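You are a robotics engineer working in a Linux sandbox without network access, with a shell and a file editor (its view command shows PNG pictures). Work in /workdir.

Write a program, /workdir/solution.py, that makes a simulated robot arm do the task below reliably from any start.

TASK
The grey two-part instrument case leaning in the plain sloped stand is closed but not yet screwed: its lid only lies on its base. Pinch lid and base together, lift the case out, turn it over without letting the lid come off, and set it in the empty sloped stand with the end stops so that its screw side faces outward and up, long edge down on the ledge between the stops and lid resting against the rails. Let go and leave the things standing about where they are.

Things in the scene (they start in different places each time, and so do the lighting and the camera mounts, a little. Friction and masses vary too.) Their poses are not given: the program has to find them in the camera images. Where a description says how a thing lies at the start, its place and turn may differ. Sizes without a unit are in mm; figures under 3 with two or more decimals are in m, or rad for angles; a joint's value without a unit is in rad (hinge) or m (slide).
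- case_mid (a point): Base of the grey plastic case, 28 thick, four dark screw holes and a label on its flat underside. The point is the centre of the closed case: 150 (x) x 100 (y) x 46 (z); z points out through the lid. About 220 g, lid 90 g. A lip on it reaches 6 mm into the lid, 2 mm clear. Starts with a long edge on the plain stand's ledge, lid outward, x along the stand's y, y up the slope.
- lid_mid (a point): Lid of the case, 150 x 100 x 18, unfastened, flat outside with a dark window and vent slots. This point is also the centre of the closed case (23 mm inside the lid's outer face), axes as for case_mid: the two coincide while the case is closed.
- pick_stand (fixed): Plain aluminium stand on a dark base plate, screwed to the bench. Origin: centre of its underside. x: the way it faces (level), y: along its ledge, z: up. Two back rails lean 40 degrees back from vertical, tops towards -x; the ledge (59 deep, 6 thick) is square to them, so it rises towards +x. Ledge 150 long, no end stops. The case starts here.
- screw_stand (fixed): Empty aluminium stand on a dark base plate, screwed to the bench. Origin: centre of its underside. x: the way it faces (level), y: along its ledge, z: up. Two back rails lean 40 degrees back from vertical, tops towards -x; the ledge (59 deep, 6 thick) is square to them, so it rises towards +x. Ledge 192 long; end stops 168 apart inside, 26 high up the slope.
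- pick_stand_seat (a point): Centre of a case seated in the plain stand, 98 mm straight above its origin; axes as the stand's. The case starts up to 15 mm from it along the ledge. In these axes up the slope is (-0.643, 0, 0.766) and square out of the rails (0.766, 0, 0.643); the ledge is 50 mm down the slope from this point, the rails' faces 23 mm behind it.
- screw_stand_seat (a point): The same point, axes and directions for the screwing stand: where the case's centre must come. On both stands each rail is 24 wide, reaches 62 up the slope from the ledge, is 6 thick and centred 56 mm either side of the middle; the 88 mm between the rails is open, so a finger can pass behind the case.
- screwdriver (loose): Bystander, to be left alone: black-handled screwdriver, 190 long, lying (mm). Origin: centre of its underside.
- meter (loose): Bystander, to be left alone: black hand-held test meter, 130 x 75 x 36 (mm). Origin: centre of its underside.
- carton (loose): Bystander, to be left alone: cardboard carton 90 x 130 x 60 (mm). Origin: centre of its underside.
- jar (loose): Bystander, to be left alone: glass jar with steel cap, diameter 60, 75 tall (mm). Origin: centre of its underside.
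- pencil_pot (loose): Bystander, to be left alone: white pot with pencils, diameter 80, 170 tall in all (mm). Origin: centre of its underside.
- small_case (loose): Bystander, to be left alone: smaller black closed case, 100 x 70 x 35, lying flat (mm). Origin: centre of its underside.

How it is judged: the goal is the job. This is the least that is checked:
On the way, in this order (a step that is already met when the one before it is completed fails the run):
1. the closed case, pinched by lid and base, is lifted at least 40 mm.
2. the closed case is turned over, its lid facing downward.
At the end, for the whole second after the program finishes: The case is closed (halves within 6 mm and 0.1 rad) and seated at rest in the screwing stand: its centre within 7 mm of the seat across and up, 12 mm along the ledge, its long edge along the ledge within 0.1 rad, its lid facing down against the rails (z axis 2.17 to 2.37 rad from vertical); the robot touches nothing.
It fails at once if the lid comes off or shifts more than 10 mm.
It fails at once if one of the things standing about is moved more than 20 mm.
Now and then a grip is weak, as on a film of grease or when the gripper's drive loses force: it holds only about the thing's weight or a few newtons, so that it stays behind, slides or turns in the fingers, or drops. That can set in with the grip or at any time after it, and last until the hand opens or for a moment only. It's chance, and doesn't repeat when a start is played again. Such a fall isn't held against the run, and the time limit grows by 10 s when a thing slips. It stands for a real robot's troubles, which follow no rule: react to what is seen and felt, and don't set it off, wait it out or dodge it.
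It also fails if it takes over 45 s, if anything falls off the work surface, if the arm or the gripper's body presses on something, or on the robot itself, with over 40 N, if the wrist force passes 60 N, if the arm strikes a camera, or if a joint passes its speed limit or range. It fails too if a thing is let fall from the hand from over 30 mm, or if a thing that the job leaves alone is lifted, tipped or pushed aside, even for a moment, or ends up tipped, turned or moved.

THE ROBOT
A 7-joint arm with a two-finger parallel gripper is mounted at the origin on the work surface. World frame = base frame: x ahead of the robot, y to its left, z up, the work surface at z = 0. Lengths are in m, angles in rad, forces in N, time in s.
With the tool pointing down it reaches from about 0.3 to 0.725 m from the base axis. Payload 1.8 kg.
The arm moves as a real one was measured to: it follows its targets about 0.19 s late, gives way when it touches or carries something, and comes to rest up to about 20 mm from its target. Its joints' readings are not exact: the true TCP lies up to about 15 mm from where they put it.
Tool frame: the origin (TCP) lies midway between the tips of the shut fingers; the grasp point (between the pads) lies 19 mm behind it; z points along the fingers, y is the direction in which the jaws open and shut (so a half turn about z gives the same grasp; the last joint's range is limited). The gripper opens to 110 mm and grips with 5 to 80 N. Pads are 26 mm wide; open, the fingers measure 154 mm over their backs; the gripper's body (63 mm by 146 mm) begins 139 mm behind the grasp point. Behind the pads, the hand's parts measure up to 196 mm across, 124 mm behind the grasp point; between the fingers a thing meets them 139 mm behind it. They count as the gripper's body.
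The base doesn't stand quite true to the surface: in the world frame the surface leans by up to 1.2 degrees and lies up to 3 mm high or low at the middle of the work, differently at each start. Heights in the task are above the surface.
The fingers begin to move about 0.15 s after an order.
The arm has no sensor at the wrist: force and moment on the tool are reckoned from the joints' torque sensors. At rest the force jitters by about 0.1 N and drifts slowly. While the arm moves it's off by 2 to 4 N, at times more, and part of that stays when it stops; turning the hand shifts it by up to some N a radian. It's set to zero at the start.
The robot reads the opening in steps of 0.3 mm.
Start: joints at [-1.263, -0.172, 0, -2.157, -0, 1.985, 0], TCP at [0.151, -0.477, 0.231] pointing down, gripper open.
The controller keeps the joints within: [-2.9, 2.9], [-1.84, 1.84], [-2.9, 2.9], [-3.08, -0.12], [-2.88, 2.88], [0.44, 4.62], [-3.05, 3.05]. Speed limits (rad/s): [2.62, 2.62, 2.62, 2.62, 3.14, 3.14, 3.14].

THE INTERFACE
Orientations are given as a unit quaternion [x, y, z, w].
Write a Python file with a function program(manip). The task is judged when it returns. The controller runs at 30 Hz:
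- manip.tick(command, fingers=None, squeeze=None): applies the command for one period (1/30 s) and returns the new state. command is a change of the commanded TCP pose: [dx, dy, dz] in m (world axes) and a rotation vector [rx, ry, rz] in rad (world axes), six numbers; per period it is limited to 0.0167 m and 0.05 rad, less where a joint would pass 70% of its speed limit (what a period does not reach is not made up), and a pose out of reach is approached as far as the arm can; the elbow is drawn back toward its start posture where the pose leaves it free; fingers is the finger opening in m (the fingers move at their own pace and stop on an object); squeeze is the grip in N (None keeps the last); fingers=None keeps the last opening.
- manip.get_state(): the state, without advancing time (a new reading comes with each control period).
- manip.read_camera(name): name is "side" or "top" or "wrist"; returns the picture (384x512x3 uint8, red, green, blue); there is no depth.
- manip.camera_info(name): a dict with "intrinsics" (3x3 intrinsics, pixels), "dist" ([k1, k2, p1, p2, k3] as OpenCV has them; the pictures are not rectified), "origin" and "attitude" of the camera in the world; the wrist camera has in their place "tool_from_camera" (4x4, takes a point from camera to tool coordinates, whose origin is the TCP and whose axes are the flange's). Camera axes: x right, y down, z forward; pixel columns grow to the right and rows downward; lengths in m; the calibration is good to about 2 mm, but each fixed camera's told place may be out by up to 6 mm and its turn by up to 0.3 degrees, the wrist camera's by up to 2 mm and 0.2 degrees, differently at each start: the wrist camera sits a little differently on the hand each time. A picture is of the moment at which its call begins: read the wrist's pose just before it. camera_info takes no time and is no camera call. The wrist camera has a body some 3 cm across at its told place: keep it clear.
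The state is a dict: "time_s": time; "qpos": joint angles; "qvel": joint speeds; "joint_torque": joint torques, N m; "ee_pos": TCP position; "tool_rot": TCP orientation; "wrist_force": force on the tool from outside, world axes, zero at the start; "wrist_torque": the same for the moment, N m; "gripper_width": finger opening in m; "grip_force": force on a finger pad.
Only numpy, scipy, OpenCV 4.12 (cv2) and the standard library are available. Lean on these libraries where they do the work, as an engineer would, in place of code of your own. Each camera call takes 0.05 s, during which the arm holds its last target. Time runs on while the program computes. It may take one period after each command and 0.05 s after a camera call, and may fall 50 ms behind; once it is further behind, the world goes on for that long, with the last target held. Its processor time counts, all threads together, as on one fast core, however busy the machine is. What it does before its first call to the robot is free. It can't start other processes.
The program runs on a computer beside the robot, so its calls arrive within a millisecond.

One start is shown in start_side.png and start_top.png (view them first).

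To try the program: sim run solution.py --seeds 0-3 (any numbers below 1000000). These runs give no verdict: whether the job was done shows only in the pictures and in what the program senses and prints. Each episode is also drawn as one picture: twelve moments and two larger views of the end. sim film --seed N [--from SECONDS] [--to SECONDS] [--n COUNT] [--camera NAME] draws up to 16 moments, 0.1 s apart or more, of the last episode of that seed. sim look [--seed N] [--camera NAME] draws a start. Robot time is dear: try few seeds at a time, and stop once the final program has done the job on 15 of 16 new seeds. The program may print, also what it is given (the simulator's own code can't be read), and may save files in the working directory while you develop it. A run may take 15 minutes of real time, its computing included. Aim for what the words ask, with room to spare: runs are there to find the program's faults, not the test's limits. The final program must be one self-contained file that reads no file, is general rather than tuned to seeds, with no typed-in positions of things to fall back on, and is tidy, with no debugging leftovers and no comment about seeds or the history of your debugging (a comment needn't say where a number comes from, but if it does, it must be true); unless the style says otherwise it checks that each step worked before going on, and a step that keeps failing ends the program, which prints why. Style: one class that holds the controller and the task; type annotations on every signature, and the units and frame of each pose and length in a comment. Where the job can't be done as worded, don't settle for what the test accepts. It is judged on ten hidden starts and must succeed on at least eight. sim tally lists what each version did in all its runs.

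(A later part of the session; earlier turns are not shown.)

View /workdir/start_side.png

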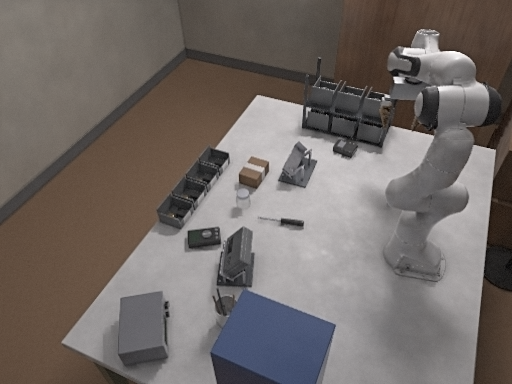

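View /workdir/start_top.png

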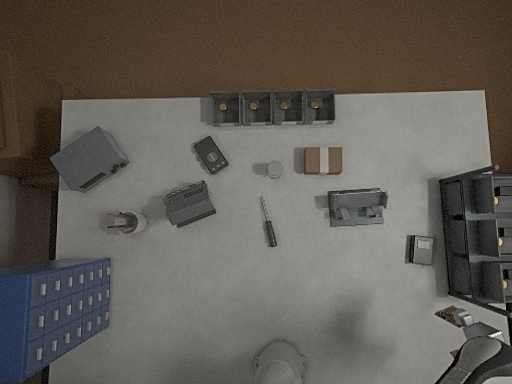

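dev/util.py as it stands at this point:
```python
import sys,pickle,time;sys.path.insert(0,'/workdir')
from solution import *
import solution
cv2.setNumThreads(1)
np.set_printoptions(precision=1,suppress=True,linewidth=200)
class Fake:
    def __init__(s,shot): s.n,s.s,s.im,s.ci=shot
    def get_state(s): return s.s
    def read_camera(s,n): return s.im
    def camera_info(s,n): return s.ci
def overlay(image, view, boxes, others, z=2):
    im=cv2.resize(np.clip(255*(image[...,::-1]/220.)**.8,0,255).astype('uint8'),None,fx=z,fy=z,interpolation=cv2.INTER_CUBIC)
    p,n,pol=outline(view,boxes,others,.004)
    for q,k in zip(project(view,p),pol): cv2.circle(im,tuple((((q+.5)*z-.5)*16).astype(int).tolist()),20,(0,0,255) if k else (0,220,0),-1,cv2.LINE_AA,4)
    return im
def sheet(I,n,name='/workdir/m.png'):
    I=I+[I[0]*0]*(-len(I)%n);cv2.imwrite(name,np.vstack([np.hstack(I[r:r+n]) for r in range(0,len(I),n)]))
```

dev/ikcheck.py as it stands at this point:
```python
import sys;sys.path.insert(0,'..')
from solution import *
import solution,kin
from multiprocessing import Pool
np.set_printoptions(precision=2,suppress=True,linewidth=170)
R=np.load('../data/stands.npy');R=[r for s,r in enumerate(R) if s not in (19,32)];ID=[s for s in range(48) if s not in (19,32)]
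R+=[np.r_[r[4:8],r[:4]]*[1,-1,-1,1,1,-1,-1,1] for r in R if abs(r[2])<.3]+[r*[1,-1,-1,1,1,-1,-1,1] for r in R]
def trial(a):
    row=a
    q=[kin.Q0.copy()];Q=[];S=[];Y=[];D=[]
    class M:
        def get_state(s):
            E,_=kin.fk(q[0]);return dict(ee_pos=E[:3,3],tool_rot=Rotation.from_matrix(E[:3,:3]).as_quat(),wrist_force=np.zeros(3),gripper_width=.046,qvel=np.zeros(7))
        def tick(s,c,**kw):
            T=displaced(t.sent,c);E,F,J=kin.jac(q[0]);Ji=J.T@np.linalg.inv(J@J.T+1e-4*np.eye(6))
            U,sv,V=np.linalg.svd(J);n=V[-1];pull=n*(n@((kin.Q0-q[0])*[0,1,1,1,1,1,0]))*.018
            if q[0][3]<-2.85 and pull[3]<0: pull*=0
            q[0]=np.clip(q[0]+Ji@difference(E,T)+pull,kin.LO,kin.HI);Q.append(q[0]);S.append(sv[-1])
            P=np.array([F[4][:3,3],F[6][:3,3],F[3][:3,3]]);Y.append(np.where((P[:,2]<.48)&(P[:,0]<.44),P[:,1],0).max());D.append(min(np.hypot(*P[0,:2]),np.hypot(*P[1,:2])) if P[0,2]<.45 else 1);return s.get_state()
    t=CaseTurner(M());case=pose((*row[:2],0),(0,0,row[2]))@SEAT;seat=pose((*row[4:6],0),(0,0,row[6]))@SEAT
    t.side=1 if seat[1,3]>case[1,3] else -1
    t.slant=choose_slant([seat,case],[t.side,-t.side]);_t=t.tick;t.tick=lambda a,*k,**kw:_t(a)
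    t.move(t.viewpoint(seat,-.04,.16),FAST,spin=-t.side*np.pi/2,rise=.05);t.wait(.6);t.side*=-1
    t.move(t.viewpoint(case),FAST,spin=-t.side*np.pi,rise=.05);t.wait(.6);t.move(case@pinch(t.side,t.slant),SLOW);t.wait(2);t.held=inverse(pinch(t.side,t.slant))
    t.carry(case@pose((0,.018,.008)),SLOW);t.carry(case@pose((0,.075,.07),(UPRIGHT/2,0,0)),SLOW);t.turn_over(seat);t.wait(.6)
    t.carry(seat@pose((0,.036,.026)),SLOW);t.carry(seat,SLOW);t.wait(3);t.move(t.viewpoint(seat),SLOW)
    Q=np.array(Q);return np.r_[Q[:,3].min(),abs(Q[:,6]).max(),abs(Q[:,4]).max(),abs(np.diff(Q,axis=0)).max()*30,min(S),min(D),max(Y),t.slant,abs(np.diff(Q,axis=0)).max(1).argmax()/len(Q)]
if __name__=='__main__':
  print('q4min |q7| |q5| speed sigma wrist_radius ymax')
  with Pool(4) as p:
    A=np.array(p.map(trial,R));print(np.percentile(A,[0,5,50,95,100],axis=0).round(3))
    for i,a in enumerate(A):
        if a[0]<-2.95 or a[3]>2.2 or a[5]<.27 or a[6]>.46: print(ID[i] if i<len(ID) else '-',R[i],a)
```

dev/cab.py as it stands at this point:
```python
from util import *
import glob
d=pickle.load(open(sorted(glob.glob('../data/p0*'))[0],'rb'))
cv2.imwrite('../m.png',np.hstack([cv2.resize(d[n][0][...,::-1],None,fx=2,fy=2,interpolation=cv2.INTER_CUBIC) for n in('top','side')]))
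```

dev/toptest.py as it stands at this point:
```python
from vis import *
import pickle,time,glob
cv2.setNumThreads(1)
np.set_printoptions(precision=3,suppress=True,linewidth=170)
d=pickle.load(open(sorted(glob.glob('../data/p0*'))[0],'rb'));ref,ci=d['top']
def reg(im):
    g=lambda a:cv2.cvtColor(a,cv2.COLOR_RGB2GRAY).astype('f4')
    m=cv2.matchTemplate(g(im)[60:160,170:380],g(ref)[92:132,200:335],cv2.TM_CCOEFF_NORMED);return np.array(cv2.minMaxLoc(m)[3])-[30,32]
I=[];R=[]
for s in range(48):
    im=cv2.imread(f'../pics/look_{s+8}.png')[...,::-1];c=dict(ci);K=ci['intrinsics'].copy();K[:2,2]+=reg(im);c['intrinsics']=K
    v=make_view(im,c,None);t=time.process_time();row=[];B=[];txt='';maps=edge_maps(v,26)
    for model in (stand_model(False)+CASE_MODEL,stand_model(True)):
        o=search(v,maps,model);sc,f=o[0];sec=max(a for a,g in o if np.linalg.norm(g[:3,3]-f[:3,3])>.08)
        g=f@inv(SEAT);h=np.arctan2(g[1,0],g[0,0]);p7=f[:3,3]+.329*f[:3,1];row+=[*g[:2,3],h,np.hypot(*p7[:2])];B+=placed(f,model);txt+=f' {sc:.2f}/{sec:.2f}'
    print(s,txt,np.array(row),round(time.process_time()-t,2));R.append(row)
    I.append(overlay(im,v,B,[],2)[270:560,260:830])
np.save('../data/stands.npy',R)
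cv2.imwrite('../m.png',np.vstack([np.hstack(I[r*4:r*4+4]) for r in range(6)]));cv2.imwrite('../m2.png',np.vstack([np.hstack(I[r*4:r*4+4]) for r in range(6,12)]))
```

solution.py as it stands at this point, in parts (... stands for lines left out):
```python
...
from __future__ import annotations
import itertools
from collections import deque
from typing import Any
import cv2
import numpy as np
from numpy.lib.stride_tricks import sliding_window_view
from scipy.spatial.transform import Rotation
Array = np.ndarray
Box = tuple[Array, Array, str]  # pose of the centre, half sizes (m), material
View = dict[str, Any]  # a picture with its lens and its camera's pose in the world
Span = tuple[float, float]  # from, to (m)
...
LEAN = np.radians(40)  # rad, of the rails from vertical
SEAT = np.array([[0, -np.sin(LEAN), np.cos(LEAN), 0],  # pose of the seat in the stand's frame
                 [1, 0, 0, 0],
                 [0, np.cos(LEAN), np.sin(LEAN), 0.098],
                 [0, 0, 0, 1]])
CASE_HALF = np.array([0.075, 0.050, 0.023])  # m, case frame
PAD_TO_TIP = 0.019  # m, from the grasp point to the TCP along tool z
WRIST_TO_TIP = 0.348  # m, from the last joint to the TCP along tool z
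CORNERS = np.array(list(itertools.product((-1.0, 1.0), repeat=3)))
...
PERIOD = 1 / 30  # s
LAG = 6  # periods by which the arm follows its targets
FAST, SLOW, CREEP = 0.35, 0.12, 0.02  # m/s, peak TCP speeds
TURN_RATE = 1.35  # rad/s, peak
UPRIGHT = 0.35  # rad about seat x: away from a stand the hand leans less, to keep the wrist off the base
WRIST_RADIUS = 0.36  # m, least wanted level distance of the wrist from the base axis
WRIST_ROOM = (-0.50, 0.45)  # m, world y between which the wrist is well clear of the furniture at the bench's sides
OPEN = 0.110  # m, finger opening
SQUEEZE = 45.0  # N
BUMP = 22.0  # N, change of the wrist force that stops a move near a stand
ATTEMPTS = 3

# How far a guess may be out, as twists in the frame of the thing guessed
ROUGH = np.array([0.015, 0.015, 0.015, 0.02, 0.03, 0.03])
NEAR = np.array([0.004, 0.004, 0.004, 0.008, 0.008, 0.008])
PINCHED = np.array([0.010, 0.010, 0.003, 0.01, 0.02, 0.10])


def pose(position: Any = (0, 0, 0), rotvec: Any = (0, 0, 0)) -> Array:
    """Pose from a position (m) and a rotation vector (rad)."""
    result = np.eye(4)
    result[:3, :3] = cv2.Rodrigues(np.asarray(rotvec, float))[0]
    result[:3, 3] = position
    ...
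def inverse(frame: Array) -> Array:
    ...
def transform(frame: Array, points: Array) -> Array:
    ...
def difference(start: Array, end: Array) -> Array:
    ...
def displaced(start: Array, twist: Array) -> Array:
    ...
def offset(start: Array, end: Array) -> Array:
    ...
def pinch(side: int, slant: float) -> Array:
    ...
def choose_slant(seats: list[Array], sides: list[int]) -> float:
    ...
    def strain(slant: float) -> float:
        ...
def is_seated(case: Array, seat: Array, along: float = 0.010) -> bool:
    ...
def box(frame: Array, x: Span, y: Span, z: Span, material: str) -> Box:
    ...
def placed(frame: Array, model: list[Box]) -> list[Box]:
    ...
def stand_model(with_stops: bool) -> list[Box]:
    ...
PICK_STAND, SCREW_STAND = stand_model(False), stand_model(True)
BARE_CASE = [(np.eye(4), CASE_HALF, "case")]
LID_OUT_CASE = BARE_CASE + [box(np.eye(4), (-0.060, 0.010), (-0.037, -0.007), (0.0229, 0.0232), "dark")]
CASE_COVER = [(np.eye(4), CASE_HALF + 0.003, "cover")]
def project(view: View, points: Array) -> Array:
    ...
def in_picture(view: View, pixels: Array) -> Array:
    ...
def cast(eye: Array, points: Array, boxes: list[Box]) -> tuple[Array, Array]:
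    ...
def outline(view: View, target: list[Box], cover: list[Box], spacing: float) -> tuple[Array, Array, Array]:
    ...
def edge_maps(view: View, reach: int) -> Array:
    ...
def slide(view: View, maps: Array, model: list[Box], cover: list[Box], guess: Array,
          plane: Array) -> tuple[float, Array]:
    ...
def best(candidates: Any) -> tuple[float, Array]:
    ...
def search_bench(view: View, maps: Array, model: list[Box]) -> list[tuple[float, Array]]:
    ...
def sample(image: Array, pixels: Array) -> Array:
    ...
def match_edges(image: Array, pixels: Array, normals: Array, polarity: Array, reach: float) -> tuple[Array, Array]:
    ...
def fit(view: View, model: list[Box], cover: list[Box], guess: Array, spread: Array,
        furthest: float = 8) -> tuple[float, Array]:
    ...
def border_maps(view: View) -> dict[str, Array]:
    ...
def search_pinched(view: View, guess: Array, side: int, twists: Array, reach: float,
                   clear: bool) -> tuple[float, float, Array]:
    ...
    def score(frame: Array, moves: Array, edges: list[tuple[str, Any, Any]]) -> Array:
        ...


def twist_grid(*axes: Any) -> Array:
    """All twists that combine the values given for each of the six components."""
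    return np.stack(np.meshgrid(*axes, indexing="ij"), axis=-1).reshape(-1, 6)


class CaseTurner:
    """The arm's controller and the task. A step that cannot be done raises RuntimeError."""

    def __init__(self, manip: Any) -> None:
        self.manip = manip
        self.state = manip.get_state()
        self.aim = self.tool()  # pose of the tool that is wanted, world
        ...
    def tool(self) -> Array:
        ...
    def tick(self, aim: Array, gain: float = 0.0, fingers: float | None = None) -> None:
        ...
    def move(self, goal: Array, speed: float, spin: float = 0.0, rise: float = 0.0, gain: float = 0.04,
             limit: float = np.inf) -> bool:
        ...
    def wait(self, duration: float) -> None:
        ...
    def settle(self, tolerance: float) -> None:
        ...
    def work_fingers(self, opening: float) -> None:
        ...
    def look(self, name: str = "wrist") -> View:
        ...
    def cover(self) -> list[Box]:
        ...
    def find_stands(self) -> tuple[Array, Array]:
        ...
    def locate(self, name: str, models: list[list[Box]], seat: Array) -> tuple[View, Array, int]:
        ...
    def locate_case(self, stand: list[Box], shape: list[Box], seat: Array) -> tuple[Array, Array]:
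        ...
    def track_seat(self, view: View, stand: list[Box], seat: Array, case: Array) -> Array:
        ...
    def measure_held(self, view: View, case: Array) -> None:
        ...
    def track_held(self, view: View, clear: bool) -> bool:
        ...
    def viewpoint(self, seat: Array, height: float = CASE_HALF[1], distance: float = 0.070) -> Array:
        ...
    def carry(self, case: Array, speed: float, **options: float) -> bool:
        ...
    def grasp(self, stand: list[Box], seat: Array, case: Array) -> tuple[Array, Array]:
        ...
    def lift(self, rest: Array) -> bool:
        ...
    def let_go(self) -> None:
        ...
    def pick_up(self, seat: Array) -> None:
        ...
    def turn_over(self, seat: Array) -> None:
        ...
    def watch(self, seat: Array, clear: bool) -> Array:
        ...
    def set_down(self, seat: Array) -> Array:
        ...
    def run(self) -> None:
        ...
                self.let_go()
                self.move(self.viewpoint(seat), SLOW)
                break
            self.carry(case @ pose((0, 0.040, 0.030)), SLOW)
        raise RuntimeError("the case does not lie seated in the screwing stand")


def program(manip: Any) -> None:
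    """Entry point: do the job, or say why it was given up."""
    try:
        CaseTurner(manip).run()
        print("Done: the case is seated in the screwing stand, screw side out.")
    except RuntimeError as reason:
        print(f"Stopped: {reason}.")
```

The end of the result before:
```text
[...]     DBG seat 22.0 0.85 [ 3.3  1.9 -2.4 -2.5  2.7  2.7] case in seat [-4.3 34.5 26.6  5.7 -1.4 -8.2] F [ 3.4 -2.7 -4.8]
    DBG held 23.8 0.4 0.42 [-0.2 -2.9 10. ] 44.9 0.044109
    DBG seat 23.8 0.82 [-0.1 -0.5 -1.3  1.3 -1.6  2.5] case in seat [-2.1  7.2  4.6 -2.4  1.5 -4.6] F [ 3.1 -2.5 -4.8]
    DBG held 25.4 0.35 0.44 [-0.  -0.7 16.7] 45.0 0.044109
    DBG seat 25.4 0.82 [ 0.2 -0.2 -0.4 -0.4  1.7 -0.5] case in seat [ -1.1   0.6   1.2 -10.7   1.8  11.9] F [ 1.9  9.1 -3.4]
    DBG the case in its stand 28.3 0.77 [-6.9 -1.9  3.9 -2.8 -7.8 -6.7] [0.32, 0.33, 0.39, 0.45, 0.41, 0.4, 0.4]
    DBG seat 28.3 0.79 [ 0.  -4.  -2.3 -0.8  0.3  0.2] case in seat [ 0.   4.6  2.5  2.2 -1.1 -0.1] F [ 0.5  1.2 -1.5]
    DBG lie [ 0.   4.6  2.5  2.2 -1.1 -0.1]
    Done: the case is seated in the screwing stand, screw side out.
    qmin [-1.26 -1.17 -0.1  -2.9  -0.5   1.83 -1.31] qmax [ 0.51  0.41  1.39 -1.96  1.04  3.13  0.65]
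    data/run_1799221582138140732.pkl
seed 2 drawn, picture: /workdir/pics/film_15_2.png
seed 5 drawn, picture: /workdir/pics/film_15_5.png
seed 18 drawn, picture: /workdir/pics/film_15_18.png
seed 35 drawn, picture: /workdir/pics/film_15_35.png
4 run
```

```bash
cd /workdir; cp solution.py dev/v3.py; python3 - <<'E'
s=open('solution.py').read()
def cut(a,b,new):
    global s
    i=s.index(a);j=s.index(b,i);s=s[:i]+new+s[j:]
cut('class CaseTurner','def program','''# Stations of the case on its way out of a seat and into one, in the seat frame (m, rad). They lie over the
# ledge, so that a case which escapes the fingers there drops back into the stand.
ABOVE = pose((0, 0.095, 0.040), (UPRIGHT / 2, 0, 0))
OVER_STOPS = pose((0, 0.036, 0.016))
RAISED = pose((0, 0.018, 0.006))
NEARLY_HOME = pose((0, 0.006, 0.005))
PRESSED_HOME = pose((0, -0.005, -0.004))  # the arm gives way by this much


class CaseTurner:
    """The arm's controller and the task. A step that keeps failing raises RuntimeError."""

    def __init__(self, manip: Any) -> None:
        self.manip = manip
        self.state = manip.get_state()
        self.aim = self.tool()  # pose of the tool that is wanted, world
        self.sent = self.aim.copy()  # pose of the tool that is commanded, world
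        self.trim = np.zeros(6)  # twist added to the aim against sag and joint friction, world
        self.trail = deque([self.aim] * LAG, maxlen=LAG)  # the latest aims
        self.side = 1  # end of the ledge, along seat x, at which the wrist camera is
        self.slant = 0.0  # rad, of the hand towards that end
        self.held: Array | None = None  # pose of the case in the tool frame while it is pinched
        self.has_slipped = False

    # Controller

    def tool(self) -> Array:
        """Measured pose of the tool, world."""
        return pose(self.state["ee_pos"], Rotation.from_quat(self.state["tool_rot"]).as_rotvec())

    def tick(self, aim: Array, gain: float = 0.0, fingers: float | None = None) -> None:
        """One period towards a tool pose (world); `gain` is the share of the error taken into the trim."""
        self.trim += gain * difference(self.tool(), self.trail[0])
        command = difference(self.sent, displaced(aim, self.trim))
        command /= max(1.0, np.linalg.norm(command[:3]) / MAX_SHIFT, np.linalg.norm(command[3:]) / MAX_TURN)
        self.state = self.manip.tick(command, fingers=fingers, squeeze=HARD_SQUEEZE if self.has_slipped else SQUEEZE)
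        self.aim, self.sent = aim, displaced(self.sent, command)
        self.trail.append(aim)
        if self.held is not None and self.state["gripper_width"] < CASE_HALF[2]:
            print("The case has dropped out of the fingers.")
            self.held, self.has_slipped = None, True

    def move(self, goal: Array, speed: float, spin: float = 0.0, rise: float = 0.0, gain: float = 0.04,
             limit: float = np.inf) -> bool:
        """Move the tool to a pose (world) at up to `speed` m/s; False if it had to stop on the way.

        `spin` rad of the turn are made about tool z, and the path arches `rise` m upward. The move stops
        if the wrist force changes by over `limit` N or the case is lost.
        """
        start, force, holding = self.aim, np.array(self.state["wrist_force"]), self.held is not None
        twist = difference(start, goal @ pose(rotvec=(0, 0, -spin)))
        angle = np.linalg.norm(twist[3:] + spin * (start[:3, 2] + goal[:3, 2]) / 2)
        duration = 0.35 + 1.3 * max(np.linalg.norm(twist[:3]) / speed, angle / TURN_RATE)
        phase = np.linspace(0, 1, int(duration / PERIOD) + 2)[1:-1]
        pace = np.sin(np.pi / 2 * np.minimum(1, np.minimum(phase, 1 - phase) / 0.3))
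        for share in np.cumsum(pace) / pace.sum():
            arch = pose((0, 0, 4 * rise * share * (1 - share)))
            self.tick(arch @ displaced(start, share * twist) @ pose(rotvec=(0, 0, share * spin)), gain)
            if np.linalg.norm(self.state["wrist_force"] - force) > limit or (holding and self.held is None):
                return False
        return True

    def carry(self, case: Array, speed: float, **options: float) -> bool:
        """Move the held case to a pose (world); options and result as for move."""
        return self.held is not None and self.move(case @ inverse(self.held), speed, **options)

    def wait(self, periods: int) -> None:
        """Hold the aim for some control periods."""
        for _ in range(periods):
            self.tick(self.aim)

    def settle(self, tolerance: float) -> None:
        """Trim the command until the tool rests within `tolerance` m of its aim, or for a second at most."""
        weights = np.array([1, 1, 1, 0.1, 0.1, 0.1])  # a rad counts as 0.1 m
        self.wait(LAG)
        for _ in range(30):
            before = self.tool()
            close = np.linalg.norm(weights * difference(before, self.aim)) < tolerance
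            self.tick(self.aim, 0.0 if close else 0.09)
            if close and np.linalg.norm(weights * difference(before, self.tool())) < 0.0003:
                return
        if np.linalg.norm(weights * difference(self.tool(), self.aim)) > 0.025:
            raise RuntimeError("the arm does not reach its target")

    def work_fingers(self, opening: float) -> None:
        """Order a finger opening (m) and wait until the fingers have stopped."""
        widths = deque(maxlen=5)
        for count in range(75):
            self.tick(self.aim, fingers=opening)
            widths.append(self.state["gripper_width"])
            if count > 10 and np.ptp(widths) < 0.0005:
                break

    # Perception

    def look(self, name: str = "wrist") -> View:
        """Take a picture and rectify it; its smoothed copy is scaled to a median brightness of 1."""
        self.state = self.manip.get_state()
        picture, info = self.manip.read_camera(name), self.manip.camera_info(name)
        intrinsics = np.asarray(info["intrinsics"])
        raw = cv2.undistort(np.ascontiguousarray(picture), intrinsics, np.asarray(info["dist"]))
        image = cv2.GaussianBlur(raw.astype(np.float32), (0, 0), 0.7)
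        if "tool_from_camera" in info:
            camera = self.tool() @ info["tool_from_camera"]
        else:
            camera = pose(info["origin"], Rotation.from_quat(info["attitude"]).as_rotvec())
        return {"raw": raw, "image": image / np.median(image[::8, ::8]), "camera": camera, "intrinsics": intrinsics}

    def cover(self) -> list[Box]:
        """Boxes (world) around the fingers, which hide things from the wrist camera."""
        inner = self.state["gripper_width"] / 2 - 0.002  # m, tool y
        return [box(self.tool(), (-0.016, 0.016), (way * inner, way * (inner + 0.045)), (-0.160, 0.002), "cover")
                for way in (-1, 1)]

    def find_stands(self) -> tuple[Array, Array]:
        """Rough poses (world) of the seats of the plain and of the screwing stand, from the top camera."""
        for _ in range(ATTEMPTS):
            view = self.look("top")
            maps = edge_maps(view, 26)
            pairs = itertools.product(search_bench(view, maps, PICK_STAND + LID_OUT_CASE),
                                      search_bench(view, maps, SCREW_STAND))
            apart = [(a, b) for a, b in pairs if np.linalg.norm(difference(a[1], b[1])[:3]) > 0.15]
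            (full_score, full), (empty_score, empty) = max(apart, key=lambda pair: pair[0][0] + pair[1][0])
            if min(full_score, empty_score) > 0.22:
                return full, empty
        raise RuntimeError("the top camera does not show both stands")

    def locate(self, name: str, models: list[list[Box]], seat: Array) -> tuple[View, Array, int]:
        """Find a stand under the wrist camera from a seat pose (world) that may be some cm out.

        Returns the picture, the seat's pose (world) and which of the alternative models fits.
        """
        for _ in range(ATTEMPTS):
            self.settle(LOOSE)
            view, cover = self.look(), self.cover()
            maps, axes = edge_maps(view, 45), view["camera"][:3, :3].T
            guesses = [displaced(seat, np.r_[depth * axes[2], 0, 0, turn])
                       for depth in (-0.012, 0, 0.012) for turn in (-0.05, 0, 0.05)]
            starts = [best(slide(view, maps, model, cover, guess, axes[:2]) for guess in guesses) for model in models]
            index = int(np.argmax([score for score, _ in starts]))
            support, found = fit(view, models[index], cover, starts[index][1], ROUGH)
            print("DBG", name, round(self.state["time_s"], 1), round(support, 2), (1e3 * offset(seat, found)).round(1), [round(a, 2) for a, _ in starts])
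            if support > MIN_SUPPORT:
                return view, found, index
            seat = found
        raise RuntimeError(f"the wrist camera does not find {name}")

    def locate_case(self, stand: list[Box], shape: list[Box], seat: Array) -> tuple[Array, Array]:
        """Poses (world) of a stand's seat and of the case lying in it, from a rough pose of the seat (world)."""
        places = [pose((x, 0, 0)) for x in np.linspace(-0.015, 0.015, 7)]  # of the case, seat frame
        view, seat, index = self.locate("the case in its stand", [stand + placed(p, shape) for p in places], seat)
        _, case = fit(view, shape, self.cover() + placed(seat, stand), seat @ places[index], NEAR, 5)
        print("DBG lie", round(_, 2), (1e3 * offset(seat, case)).round(1))
        return seat, case

    def track_seat(self, view: View, stand: list[Box], seat: Array, case: Array) -> Array:
        """A stand's seat (world), measured anew past the case (world); the last value if too little of it shows."""
        cover, maps, axes = self.cover() + placed(case, CASE_COVER), edge_maps(view, 18), view["camera"][:3, :3].T
        _, start = best(slide(view, maps, stand, cover, pose(depth * axes[2]) @ seat, axes[:2])
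                        for depth in (-0.004, 0, 0.004))
        support, found = fit(view, stand, cover, start, NEAR, 5)
        print("DBG seat", round(self.state["time_s"], 1), round(support, 2), (1e3 * offset(seat, found)).round(1), "case in seat", (1e3 * offset(found, case)).round(1), "F", (seat[:3, :3].T @ self.state["wrist_force"]).round(1))
        return found if support > MIN_SUPPORT else seat

    def measure_held(self, view: View, case: Array) -> None:
        """Note where the case sits in the fingers, just after they closed on it where it lay (world)."""
        nominal = self.tool() @ inverse(pinch(self.side, self.slant))
        x, y, _, _, _, turn = offset(nominal, case)
        twists = twist_grid(x, y + np.linspace(-0.004, 0.004, 9), np.linspace(-0.004, 0.004, 41),
                            0, np.linspace(-0.012, 0.012, 9), turn)
        _, _, found = search_pinched(view, nominal, self.side, twists, 0.012, False)
        print("DBG ref", round(self.state["time_s"], 1), round(_, 2), (1e3 * offset(nominal, case)).round(1), (1e3 * offset(nominal, found)).round(1))
        self.held = inverse(self.tool()) @ found

    def grip_holds(self, view: View, clear: bool) -> bool:
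        """Measure the case in the fingers, `clear` of the stands or not; False if it has slipped or is gone."""
        if self.held is None:
            return False
        before = self.tool() @ self.held
        twists = twist_grid(0, np.arange(-70, 11) * 0.001, 0, 0, 0, np.arange(-35, 36) * 0.02)
        unmoved, score, case = search_pinched(view, before, self.side, twists, 0.045, clear)
        slip = offset(before, case)
        print("DBG held", round(self.state["time_s"], 1), round(unmoved, 2), round(score, 2), (1e3 * slip[[0, 1, 5]]).round(1), round(self.state["grip_force"], 1), self.state["gripper_width"])
        if score < unmoved + (0.03 if clear else 0.08):
            return True
        self.held = inverse(self.tool()) @ case
        if np.linalg.norm(slip[:2]) < 0.006 and abs(slip[5]) < 0.08:
            return True
        print("The case has slipped in the fingers.")
        self.has_slipped = True
        return False

    def watch(self, seat: Array, clear: bool) -> Array:
        """Measure anew both the held case and the screwing stand's seat (world), which is returned."""
        view = self.look()
        self.grip_holds(view, clear)
        return seat if self.held is None else self.track_seat(view, SCREW_STAND, seat, self.tool() @ self.held)

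    # Task

    def viewpoint(self, seat: Array, height: float = CASE_HALF[1], distance: float = 0.070) -> Array:
        """Tool pose (world) that points at the spot `height` m up from a seat (world), from `distance` m away."""
        back = pose((0, distance + PAD_TO_TIP, 0))
        return seat @ pose((0, height, 0), (UPRIGHT, 0, 0)) @ back @ pinch(self.side, 0.0)

    def let_go(self) -> None:
        """Open the fingers."""
        self.held = None
        self.work_fingers(OPEN)
        if self.state["gripper_width"] < OPEN - 0.02:
            raise RuntimeError("the fingers do not open")

    def withdraw(self, seat: Array) -> None:
        """Open the fingers and draw them back to the viewpoint over a seat (world)."""
        self.let_go()
        self.move(self.viewpoint(seat), SLOW)

    def grasp(self, stand: list[Box], seat: Array, case: Array) -> tuple[Array, Array]:
        """Pinch the case that lies in a stand; `held` is set if that worked.

        Takes the poses (world) of the seat and the case, and returns them as seen from close by.
        """
        lie = inverse(seat) @ case  # pose of the case, seat frame
        if is_seated(case, seat, 0.025):
            lie = pose((lie[0, 3], 0, 0))
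        grip = pinch(self.side, self.slant)
        for _ in range(ATTEMPTS):
            if not self.move(seat @ lie @ grip, SLOW, limit=BUMP):
                return seat, case
            self.settle(TIGHT)
            seat = self.track_seat(self.look(), stand, seat, seat @ lie)
            miss = offset(seat @ lie, self.tool() @ inverse(grip))
            print("DBG miss", (1e3 * miss).round(1))
            if (np.abs(miss[:3]) < [0.008, 0.008, 0.003]).all():
                break
        self.work_fingers(0.0)
        if abs(self.state["gripper_width"] - 2 * CASE_HALF[2]) < 0.005:
            self.measure_held(self.look(), seat @ lie)
        return seat, seat @ lie

    def lift(self, rest: Array) -> bool:
        """Lift the case clear of where it lay (world); False as soon as the grip is seen or felt to be weak."""
        for station, clear in ((RAISED, False), (ABOVE, True)):
            moved = self.carry(rest @ station, SLOW, limit=BUMP)
            self.wait(LAG)
            if not (self.grip_holds(self.look(), clear) and moved and self.state["grip_force"] > SQUEEZE / 2):
                return False
        return True

    def press_home(self, seat: Array) -> None:
        """Press the case, already nearly home, lightly onto the ledge and the rails of a seat (world)."""
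        self.carry(seat @ PRESSED_HOME, CREEP, gain=0.0, limit=TOUCH)
        self.wait(2 * LAG)

    def put_back(self, rest: Array) -> bool:
        """Return the case to where it lay (world); True if it is seen to be there."""
        self.carry(rest @ NEARLY_HOME, SLOW, limit=BUMP)
        self.wait(LAG)
        self.press_home(rest)
        self.grip_holds(self.look(), False)
        return self.held is not None and is_seated(self.tool() @ self.held, rest)

    def pick_up(self, seat: Array) -> None:
        """Take the case out of the plain stand (rough seat pose, world), gripping anew after a miss or a slip."""
        seat, case = self.locate_case(PICK_STAND, LID_OUT_CASE, seat)
        for _ in range(ATTEMPTS):
            seat, case = self.grasp(PICK_STAND, seat, case)
            if self.lift(case):
                return
            print("The grip is no good; gripping anew.")
            if self.put_back(case):
                self.let_go()
            else:
                self.withdraw(seat)
                seat, case = self.locate_case(PICK_STAND, LID_OUT_CASE, seat)
        raise RuntimeError("the case cannot be lifted with a firm grip")

    def turn_over(self, seat: Array) -> None:
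        """Carry the case to above a seat (world), turning it half about the fingers on the way."""
        self.side = -self.side
        self.held = self.held @ pose(rotvec=(0, np.pi, 0))
        if not self.carry(seat @ ABOVE, FAST, spin=-self.side * np.pi, rise=0.025):
            raise RuntimeError("the case fell between the stands, where lid and base cannot be pinched again")

    def set_down(self, seat: Array) -> Array:
        """Lower the case between the stops until it is seated or lost; returns the seat as last seen (world)."""
        for _ in range(ATTEMPTS):
            self.settle(LOOSE)
            for station in (OVER_STOPS, NEARLY_HOME):
                seat = self.watch(seat, True)
                if not self.carry(seat @ station, SLOW / 1.5, limit=TOUCH):
                    break
                self.settle(TIGHT)
            else:
                seat = self.watch(seat, False)
                self.press_home(seat)
            seat = self.watch(seat, False)
            if self.held is None or is_seated(self.tool() @ self.held, seat):
                return seat
            print("The case did not come down onto its seat; lifting it to try again.")
            self.carry(seat @ OVER_STOPS, SLOW)
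        raise RuntimeError("the case does not go down between the stops")

    def place(self, seat: Array) -> None:
        """Leave the case seated in the screwing stand (seat pose, world), gripping it again if it lies badly."""
        for _ in range(ATTEMPTS):
            seat = self.set_down(seat)
            self.withdraw(seat)
            seat, case = self.locate_case(SCREW_STAND, BARE_CASE, seat)
            if is_seated(case, seat):
                return
            if self.state["time_s"] + RESEAT_TIME > TIME_LIMIT + SLIP_ALLOWANCE * self.has_slipped:
                break
            print("The case lies badly in the stand; gripping it to seat it again.")
            seat, case = self.grasp(SCREW_STAND, seat, case)
            self.carry(case @ OVER_STOPS, SLOW)
        raise RuntimeError("the case does not lie seated in the screwing stand")

    def run(self) -> None:
        """Do the whole job."""
        source, target = self.find_stands()  # seats, world
        # At each stand the camera is on the side away from the other one, where the last joint has most room.
        self.side = 1 if target[1, 3] > source[1, 3] else -1
        self.slant = choose_slant([target, source], [self.side, -self.side])
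        print("DBG slant", self.slant)
        self.move(self.viewpoint(target, -0.040, 0.160), FAST, spin=-self.side * np.pi / 2, rise=0.05)
        _, target, _ = self.locate("the screwing stand", [SCREW_STAND], target)
        self.side = -self.side
        self.move(self.viewpoint(source), FAST, spin=-self.side * np.pi, rise=0.05)
        self.pick_up(source)
        self.turn_over(target)
        self.place(target)


''')
cut('OPEN = 0.110','# How far a guess','''MAX_SHIFT, MAX_TURN = 0.0165, 0.0495  # m and rad per period, just inside the controller's limits
LOOSE, TIGHT = 0.012, 0.003  # m, how near to its aim the tool must be for a picture, and at a seat

# Grip, forces and retries
OPEN = 0.110  # m, finger opening
SQUEEZE, HARD_SQUEEZE = 55.0, 80.0  # N, at first and once the case has slipped
BUMP, TOUCH = 22.0, 11.0  # N, changes of the wrist force that stop a move near a stand and one into it
ATTEMPTS = 3
TIME_LIMIT, SLIP_ALLOWANCE, RESEAT_TIME = 45.0, 10.0, 13.0  # s

MIN_SUPPORT = 0.45  # share of a model's outline that must lie on edges for a fit to count
''')
s=s.replace("PINCHED = np.array([0.010, 0.010, 0.003, 0.01, 0.02, 0.10])\n","")
open('solution.py','w').write(s)
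k=open('dev/ikcheck.py').read()
k=k.replace("case@pose((0,.018,.008))","case@RAISED").replace("case@pose((0,.075,.07),(UPRIGHT/2,0,0))","case@ABOVE").replace("seat@pose((0,.036,.026))","seat@OVER_STOPS").replace('wait(.6)','wait(18)').replace('wait(2)','wait(60)').replace('wait(3)','wait(90)')
k=k.replace("Q.append(q[0]);","Q.append(q[0]);TT.append(T);").replace("Q=[];S=[]","Q=[];TT=[];S=[]")
k=k.replace(";t.turn_over(seat);",";i0=len(TT);t.turn_over(seat);i1=len(TT);").replace("t.wait(18);t.move(case@pinch","ia=len(TT);t.wait(18);t.move(case@pinch")
k=k.replace("    Q=np.array(Q);return np.r_[","""    def gap(P,B): return min(np.linalg.norm(np.maximum(abs(transform(inverse(c),P))-h,0),axis=1).min() for c,h,_ in B)
    g=np.array([p for p in itertools.product(np.linspace(-1,1,11),repeat=3) if (np.abs(p)==1).sum()>=2])
    B=placed(case,PICK_STAND)+placed(seat,SCREW_STAND);P=np.vstack([transform(T@t.held,g*CASE_HALF) for T in TT[i0:i1]]);g1=gap(P,B);zl=P[:,2].min()
    H=np.array([[x,y,0] for x in(-.013,.013) for y in(-.06,.06)]+[[x,y,-.143] for x in(-.03,.03) for y in(-.098,.098)]);g2=gap(np.vstack([transform(T,H) for T in TT[:ia]]),B+placed(case,BARE_CASE))
    Q=np.array(Q);return np.r_[""").replace(".argmax()/len(Q)]",".argmax()/len(Q),g1,zl,g2]")
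open('dev/ikcheck.py','w').write(k)
E
cd dev; OMP_NUM_THREADS=1 python3 ikcheck.py | sed 's/^/ /'; cat > toptest2.py <<'E'
from util import *
import glob
d=pickle.load(open(sorted(glob.glob('../data/p0*'))[0],'rb'));ref,ci=d['top']
def reg(im):
    g=lambda a:cv2.cvtColor(a,cv2.COLOR_RGB2GRAY).astype('f4')
    m=cv2.matchTemplate(g(im)[60:160,170:380],g(ref)[92:132,200:335],cv2.TM_CCOEFF_NORMED);return np.array(cv2.minMaxLoc(m)[3])-[30,32]
I=[]
for s in range(48):
    im=np.ascontiguousarray(cv2.imread(f'../pics/look_{s+8}.png')[...,::-1]);c=dict(ci);K=ci['intrinsics'].copy();K[:2,2]+=reg(im);c['intrinsics']=K
    t=CaseTurner(Fake(('top',d['state'],im,c)));a,b=t.find_stands();v=t.look()
    I.append(overlay(v['raw'],v,placed(a,PICK_STAND+LID_OUT_CASE)+placed(b,SCREW_STAND),[],1.3)[180:360,170:540])
sheet(I,5)
E
python3 toptest2.py
```

View /workdir/m.png

```text
 q4min |q7| |q5| speed sigma wrist_radius ymax
 [[-3.08  0.44  0.88  0.77  0.01  0.16  0.18  0.15  0.03  0.04  0.13  0.07]
  [-3.    0.73  1.    0.91  0.05  0.21  0.21  0.3   0.33  0.05  0.13  0.07]
  [-2.87  1.22  1.37  1.38  0.07  0.3   0.31  0.3   0.39  0.05  0.13  0.07]
  [-2.6   1.8   1.65  2.54  0.11  0.4   0.45  0.57  0.96  0.05  0.13  0.07]
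  [-2.52  2.09  1.9   6.62  0.12  0.46  0.47  0.6   0.96  0.05  0.13  0.07]]
 0 [ 0.44  0.28  0.14  0.34  0.49 -0.09  0.14  0.31] [-2.94  0.96  1.37  1.23  0.06  0.27  0.35  0.3   0.94  0.05  0.13  0.07]
 1 [ 0.44 -0.22 -0.14  0.3   0.58  0.21  0.    0.43] [-2.88  1.08  1.38  1.28  0.08  0.26  0.31  0.3   0.38  0.05  0.13  0.07]
 2 [ 0.5   0.3   0.28  0.38  0.51 -0.08 -0.28  0.31] [-2.93  1.73  1.27  2.    0.07  0.23  0.43  0.6   0.95  0.05  0.13  0.07]
 3 [ 0.46 -0.22 -0.28  0.3   0.54  0.15 -0.14  0.38] [-2.9   1.17  1.52  1.63  0.07  0.26  0.29  0.35  0.38  0.05  0.13  0.07]
 5 [ 0.57 -0.27  0.28  0.49  0.53  0.36 -0.28  0.53] [-2.7   0.44  1.14  4.36  0.03  0.44  0.47  0.15  0.67  0.05  0.13  0.07]
 6 [ 0.47  0.26  0.    0.37  0.46 -0.16 -0.14  0.28] [-2.98  1.24  1.16  1.42  0.08  0.2   0.4   0.42  0.94  0.05  0.13  0.07]
 7 [ 0.51 -0.09 -0.14  0.3   0.57  0.17  0.14  0.39] [-2.85  1.41  1.6   1.86  0.06  0.25  0.29  0.45  0.38  0.05  0.13  0.07]
 14 [ 0.65 -0.13  0.28  0.49  0.46  0.15  0.14  0.28] [-2.9   1.45  1.05  1.45  0.07  0.23  0.26  0.42  0.94  0.05  0.13  0.07]
 18 [ 0.47 -0.31 -0.84  0.36  0.59  0.22  0.    0.44] [-2.93  1.92  1.16  3.13  0.05  0.23  0.4   0.57  0.38  0.05  0.13  0.07]
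 20 [ 0.63 -0.31  0.    0.52  0.46  0.11  0.28  0.27] [-2.97  1.75  0.91  1.71  0.08  0.21  0.24  0.6   0.95  0.05  0.13  0.07]
 23 [ 0.47  0.15 -0.42  0.37  0.44 -0.19 -0.14  0.28] [-2.97  1.13  1.02  1.35  0.08  0.24  0.34  0.35  0.94  0.05  0.13  0.07]
 24 [ 0.48 -0.23 -0.42  0.33  0.43  0.28 -0.28  0.4 ] [-2.98  1.43  1.69  2.16  0.05  0.28  0.45  0.38  0.38  0.05  0.13  0.07]
 25 [ 0.42  0.18 -0.28  0.32  0.42 -0.21  0.14  0.32] [-3.04  0.62  1.1   0.88  0.06  0.29  0.33  0.3   0.33  0.05  0.13  0.07]
 27 [ 0.59 -0.25 -0.56  0.43  0.45  0.25 -0.14  0.37] [-2.82  1.8   1.72  2.14  0.05  0.26  0.44  0.55  0.37  0.05  0.13  0.07]
 30 [ 0.44  0.3   0.56  0.32  0.65 -0.22 -0.14  0.48] [-2.87  1.53  1.4   1.87  0.06  0.24  0.3   0.35  0.36  0.05  0.13  0.07]
 33 [ 0.43 -0.33 -0.56  0.33  0.44  0.3   0.    0.38] [-3.07  1.34  1.67  2.07  0.05  0.28  0.41  0.32  0.39  0.05  0.13  0.07]
 35 [ 0.57 -0.35  0.    0.5   0.43  0.22  0.28  0.27] [-2.96  1.46  0.99  1.39  0.08  0.21  0.3   0.42  0.95  0.05  0.13  0.07]
 38 [ 0.46  0.1  -0.28  0.3   0.49 -0.33  0.    0.43] [-2.92  0.89  1.19  1.05  0.07  0.25  0.25  0.3   0.33  0.05  0.13  0.07]
 39 [ 0.46 -0.08  0.28  0.29  0.48  0.28 -0.14  0.41] [-2.92  0.76  1.23  1.05  0.09  0.25  0.4   0.3   0.38  0.05  0.13  0.07]
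 40 [ 0.58 -0.25 -0.7   0.43  0.55  0.22 -0.14  0.42] [-2.74  2.03  1.89  3.13  0.05  0.29  0.43  0.6   0.37  0.05  0.13  0.07]
 41 [ 0.48  0.23  0.42  0.33  0.55 -0.34  0.    0.48] [-2.91  1.6   1.08  1.81  0.06  0.23  0.27  0.38  0.34  0.05  0.13  0.07]
 42 [ 0.51  0.27 -0.14  0.42  0.4  -0.27  0.14  0.36] [-2.97  0.66  1.16  1.09  0.06  0.32  0.4   0.3   0.94  0.05  0.13  0.07]
 43 [ 0.49  0.09 -0.14  0.3   0.51 -0.22 -0.14  0.36] [-2.88  1.04  1.47  1.33  0.07  0.26  0.21  0.3   0.34  0.05  0.13  0.07]
 45 [ 0.61  0.19  0.    0.44  0.5  -0.11  0.    0.3 ] [-2.82  1.08  1.49  1.37  0.07  0.26  0.29  0.32  0.95  0.05  0.13  0.07]
 - [ 0.49  0.09 -0.14  0.31  0.44 -0.28 -0.14  0.34] [-2.94  1.06  1.38  1.35  0.07  0.26  0.22  0.3   0.33  0.05  0.13  0.07]
 - [ 0.58 -0.21 -0.    0.43  0.44  0.22  0.14  0.3 ] [-2.9   1.27  1.33  1.29  0.07  0.25  0.29  0.3   0.94  0.05  0.13  0.07]
 - [ 0.51  0.08  0.28  0.31  0.5  -0.3  -0.28  0.38] [-2.94  1.74  1.25  1.95  0.07  0.22  0.21  0.6   0.34  0.05  0.13  0.07]
 - [ 0.54 -0.15  0.14  0.38  0.46  0.22  0.28  0.3 ] [-2.9   1.48  1.27  1.52  0.07  0.24  0.28  0.35  0.95  0.05  0.13  0.07]
 - [ 0.46  0.16  0.14  0.28  0.47 -0.26 -0.    0.37] [-3.    1.28  1.15  1.35  0.08  0.24  0.27  0.42  0.34  0.05  0.13  0.07]
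 - [ 0.57 -0.17 -0.14  0.39  0.51  0.09  0.14  0.3 ] [-2.86  1.63  1.44  1.84  0.06  0.25  0.2   0.45  0.95  0.05  0.13  0.07]
 - [ 0.46 -0.15 -0.14  0.28  0.65  0.13 -0.28  0.49] [-2.89  1.16  1.38  1.39  0.07  0.24  0.18  0.42  0.38  0.05  0.13  0.07]
 - [ 0.49  0.15 -0.    0.31  0.59 -0.2  -0.14  0.42] [-2.8   1.22  1.53  1.42  0.07  0.27  0.24  0.3   0.35  0.05  0.13  0.07]
 - [ 0.46 -0.11 -0.28  0.27  0.63  0.31 -0.    0.52] [-3.    1.56  1.03  1.78  0.07  0.21  0.46  0.47  0.39  0.05  0.13  0.07]
 - [ 0.42  0.21 -0.14  0.32  0.42 -0.18  0.28  0.32] [-3.04  0.74  1.1   0.98  0.08  0.28  0.34  0.3   0.33  0.05  0.13  0.07]
 - [ 0.56  0.26 -0.14  0.45  0.5  -0.37 -0.    0.47] [-2.77  0.83  1.19  6.62  0.01  0.42  0.38  0.3   0.65  0.05  0.13  0.07]
 - [ 0.43 -0.22 -0.28  0.27  0.57  0.35 -0.    0.5 ] [-2.98  1.21  1.12  1.49  0.07  0.23  0.46  0.32  0.4   0.05  0.13  0.07]
 - [ 0.49  0.33 -0.    0.43  0.46 -0.1   0.28  0.3 ] [-2.92  0.76  1.17  0.99  0.06  0.26  0.43  0.3   0.94  0.05  0.13  0.07]
 - [ 0.48 -0.28  0.14  0.41  0.46  0.08 -0.28  0.29] [-2.92  1.09  1.1   1.02  0.07  0.24  0.23  0.3   0.94  0.05  0.13  0.07]
 - [ 0.4   0.27 -0.14  0.36  0.51 -0.27  0.14  0.42] [-2.96  0.81  1.05  0.93  0.06  0.32  0.4   0.3   0.96  0.05  0.13  0.07]
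 - [ 0.51  0.22  0.14  0.36  0.49 -0.09  0.14  0.3 ] [-2.88  1.12  1.47  1.36  0.08  0.26  0.29  0.3   0.34  0.05  0.13  0.07]
 - [ 0.5   0.11 -0.    0.3   0.61 -0.19 -0.    0.44] [-2.84  1.23  1.35  1.48  0.06  0.26  0.21  0.32  0.35  0.05  0.13  0.07]
 - [ 0.44 -0.28 -0.14  0.34  0.49  0.09 -0.14  0.31] [-2.93  1.23  1.3   1.31  0.06  0.26  0.22  0.3   0.94  0.05  0.13  0.07]
 - [ 0.44  0.22  0.14  0.3   0.58 -0.21 -0.    0.43] [-2.9   1.08  1.36  1.16  0.06  0.25  0.29  0.3   0.35  0.05  0.13  0.07]
 - [ 0.5  -0.3  -0.28  0.38  0.51  0.08  0.28  0.31] [-2.93  1.86  1.24  2.    0.07  0.23  0.21  0.6   0.96  0.05  0.13  0.07]
 - [ 0.46  0.22  0.28  0.3   0.54 -0.15  0.14  0.38] [-2.91  1.31  1.27  1.55  0.07  0.25  0.28  0.35  0.35  0.05  0.13  0.07]
 - [ 0.57  0.27 -0.28  0.49  0.53 -0.36  0.28  0.53] [-2.69  0.7   1.09  5.25  0.03  0.46  0.42  0.27  0.63  0.05  0.13  0.07]
 - [ 0.47 -0.26 -0.    0.37  0.46  0.16  0.14  0.28] [-2.98  1.44  1.13  1.42  0.08  0.21  0.27  0.42  0.94  0.05  0.13  0.07]
 - [ 0.51  0.09  0.14  0.3   0.57 -0.17 -0.14  0.39] [-2.86  1.47  1.44  1.76  0.06  0.25  0.2   0.45  0.35  0.05  0.13  0.07]
 - [ 0.65  0.13 -0.28  0.49  0.46 -0.15 -0.14  0.28] [-2.89  1.21  1.1   1.44  0.07  0.23  0.18  0.42  0.94  0.05  0.13  0.07]
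 - [ 0.47  0.31  0.84  0.36  0.59 -0.22 -0.    0.44] [-2.93  2.03  1.16  2.61  0.06  0.23  0.3   0.57  0.35  0.05  0.13  0.07]
 - [ 0.63  0.31 -0.    0.52  0.46 -0.11 -0.28  0.27] [-3.02  1.79  1.03  1.5   0.09  0.21  0.46  0.47  0.94  0.05  0.13  0.07]
 - [ 0.47 -0.15  0.42  0.37  0.44  0.19  0.14  0.28] [-2.96  1.35  1.    1.35  0.08  0.24  0.28  0.35  0.94  0.05  0.13  0.07]
 - [ 0.48  0.23  0.42  0.33  0.43 -0.28  0.28  0.4 ] [-2.99  1.59  0.91  1.82  0.06  0.2   0.27  0.38  0.33  0.05  0.13  0.07]
 - [ 0.42 -0.18  0.28  0.32  0.42  0.21 -0.14  0.32] [-3.03  0.94  1.05  0.91  0.05  0.28  0.34  0.3   0.94  0.05  0.13  0.07]
 - [ 0.59  0.25  0.56  0.43  0.45 -0.25  0.14  0.37] [-2.82  1.86  1.73  2.36  0.06  0.26  0.31  0.55  0.32  0.05  0.13  0.07]
 - [ 0.44 -0.3  -0.56  0.32  0.65  0.22  0.14  0.48] [-2.87  1.42  1.4   2.07  0.05  0.24  0.3   0.35  0.39  0.05  0.13  0.07]
 - [ 0.43  0.33  0.56  0.33  0.44 -0.3  -0.    0.38] [-3.08  1.47  1.13  1.83  0.06  0.16  0.32  0.32  0.33  0.05  0.13  0.07]
 - [ 0.57  0.35 -0.    0.5   0.43 -0.22 -0.28  0.27] [-2.97  1.26  1.1   1.42  0.08  0.21  0.46  0.32  0.94  0.05  0.13  0.07]
 - [ 0.46 -0.1   0.28  0.3   0.49  0.33 -0.    0.43] [-2.91  0.81  1.2   1.    0.07  0.26  0.43  0.3   0.38  0.05  0.13  0.07]
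 - [ 0.46  0.08 -0.28  0.29  0.48 -0.28  0.14  0.41] [-2.93  0.94  1.14  1.02  0.07  0.24  0.23  0.3   0.33  0.05  0.13  0.07]
 - [ 0.58  0.25  0.7   0.43  0.55 -0.22  0.14  0.42] [-2.74  2.09  1.9   3.54  0.06  0.29  0.29  0.6   0.34  0.05  0.13  0.07]
 - [ 0.48 -0.23 -0.42  0.33  0.55  0.34 -0.    0.48] [-2.9   1.46  1.12  2.31  0.05  0.23  0.45  0.32  0.39  0.05  0.13  0.07]
 - [ 0.51 -0.27  0.14  0.42  0.4   0.27 -0.14  0.36] [-2.96  0.8   1.12  1.08  0.08  0.32  0.4   0.3   0.94  0.05  0.13  0.07]
 - [ 0.49 -0.09  0.14  0.3   0.51  0.22  0.14  0.36] [-2.87  1.29  1.47  1.25  0.09  0.26  0.29  0.3   0.38  0.05  0.13  0.07]
 - [ 0.61 -0.19 -0.    0.44  0.5   0.11 -0.    0.3 ] [-2.82  1.38  1.49  1.41  0.06  0.26  0.21  0.32  0.95  0.05  0.13  0.07]
```

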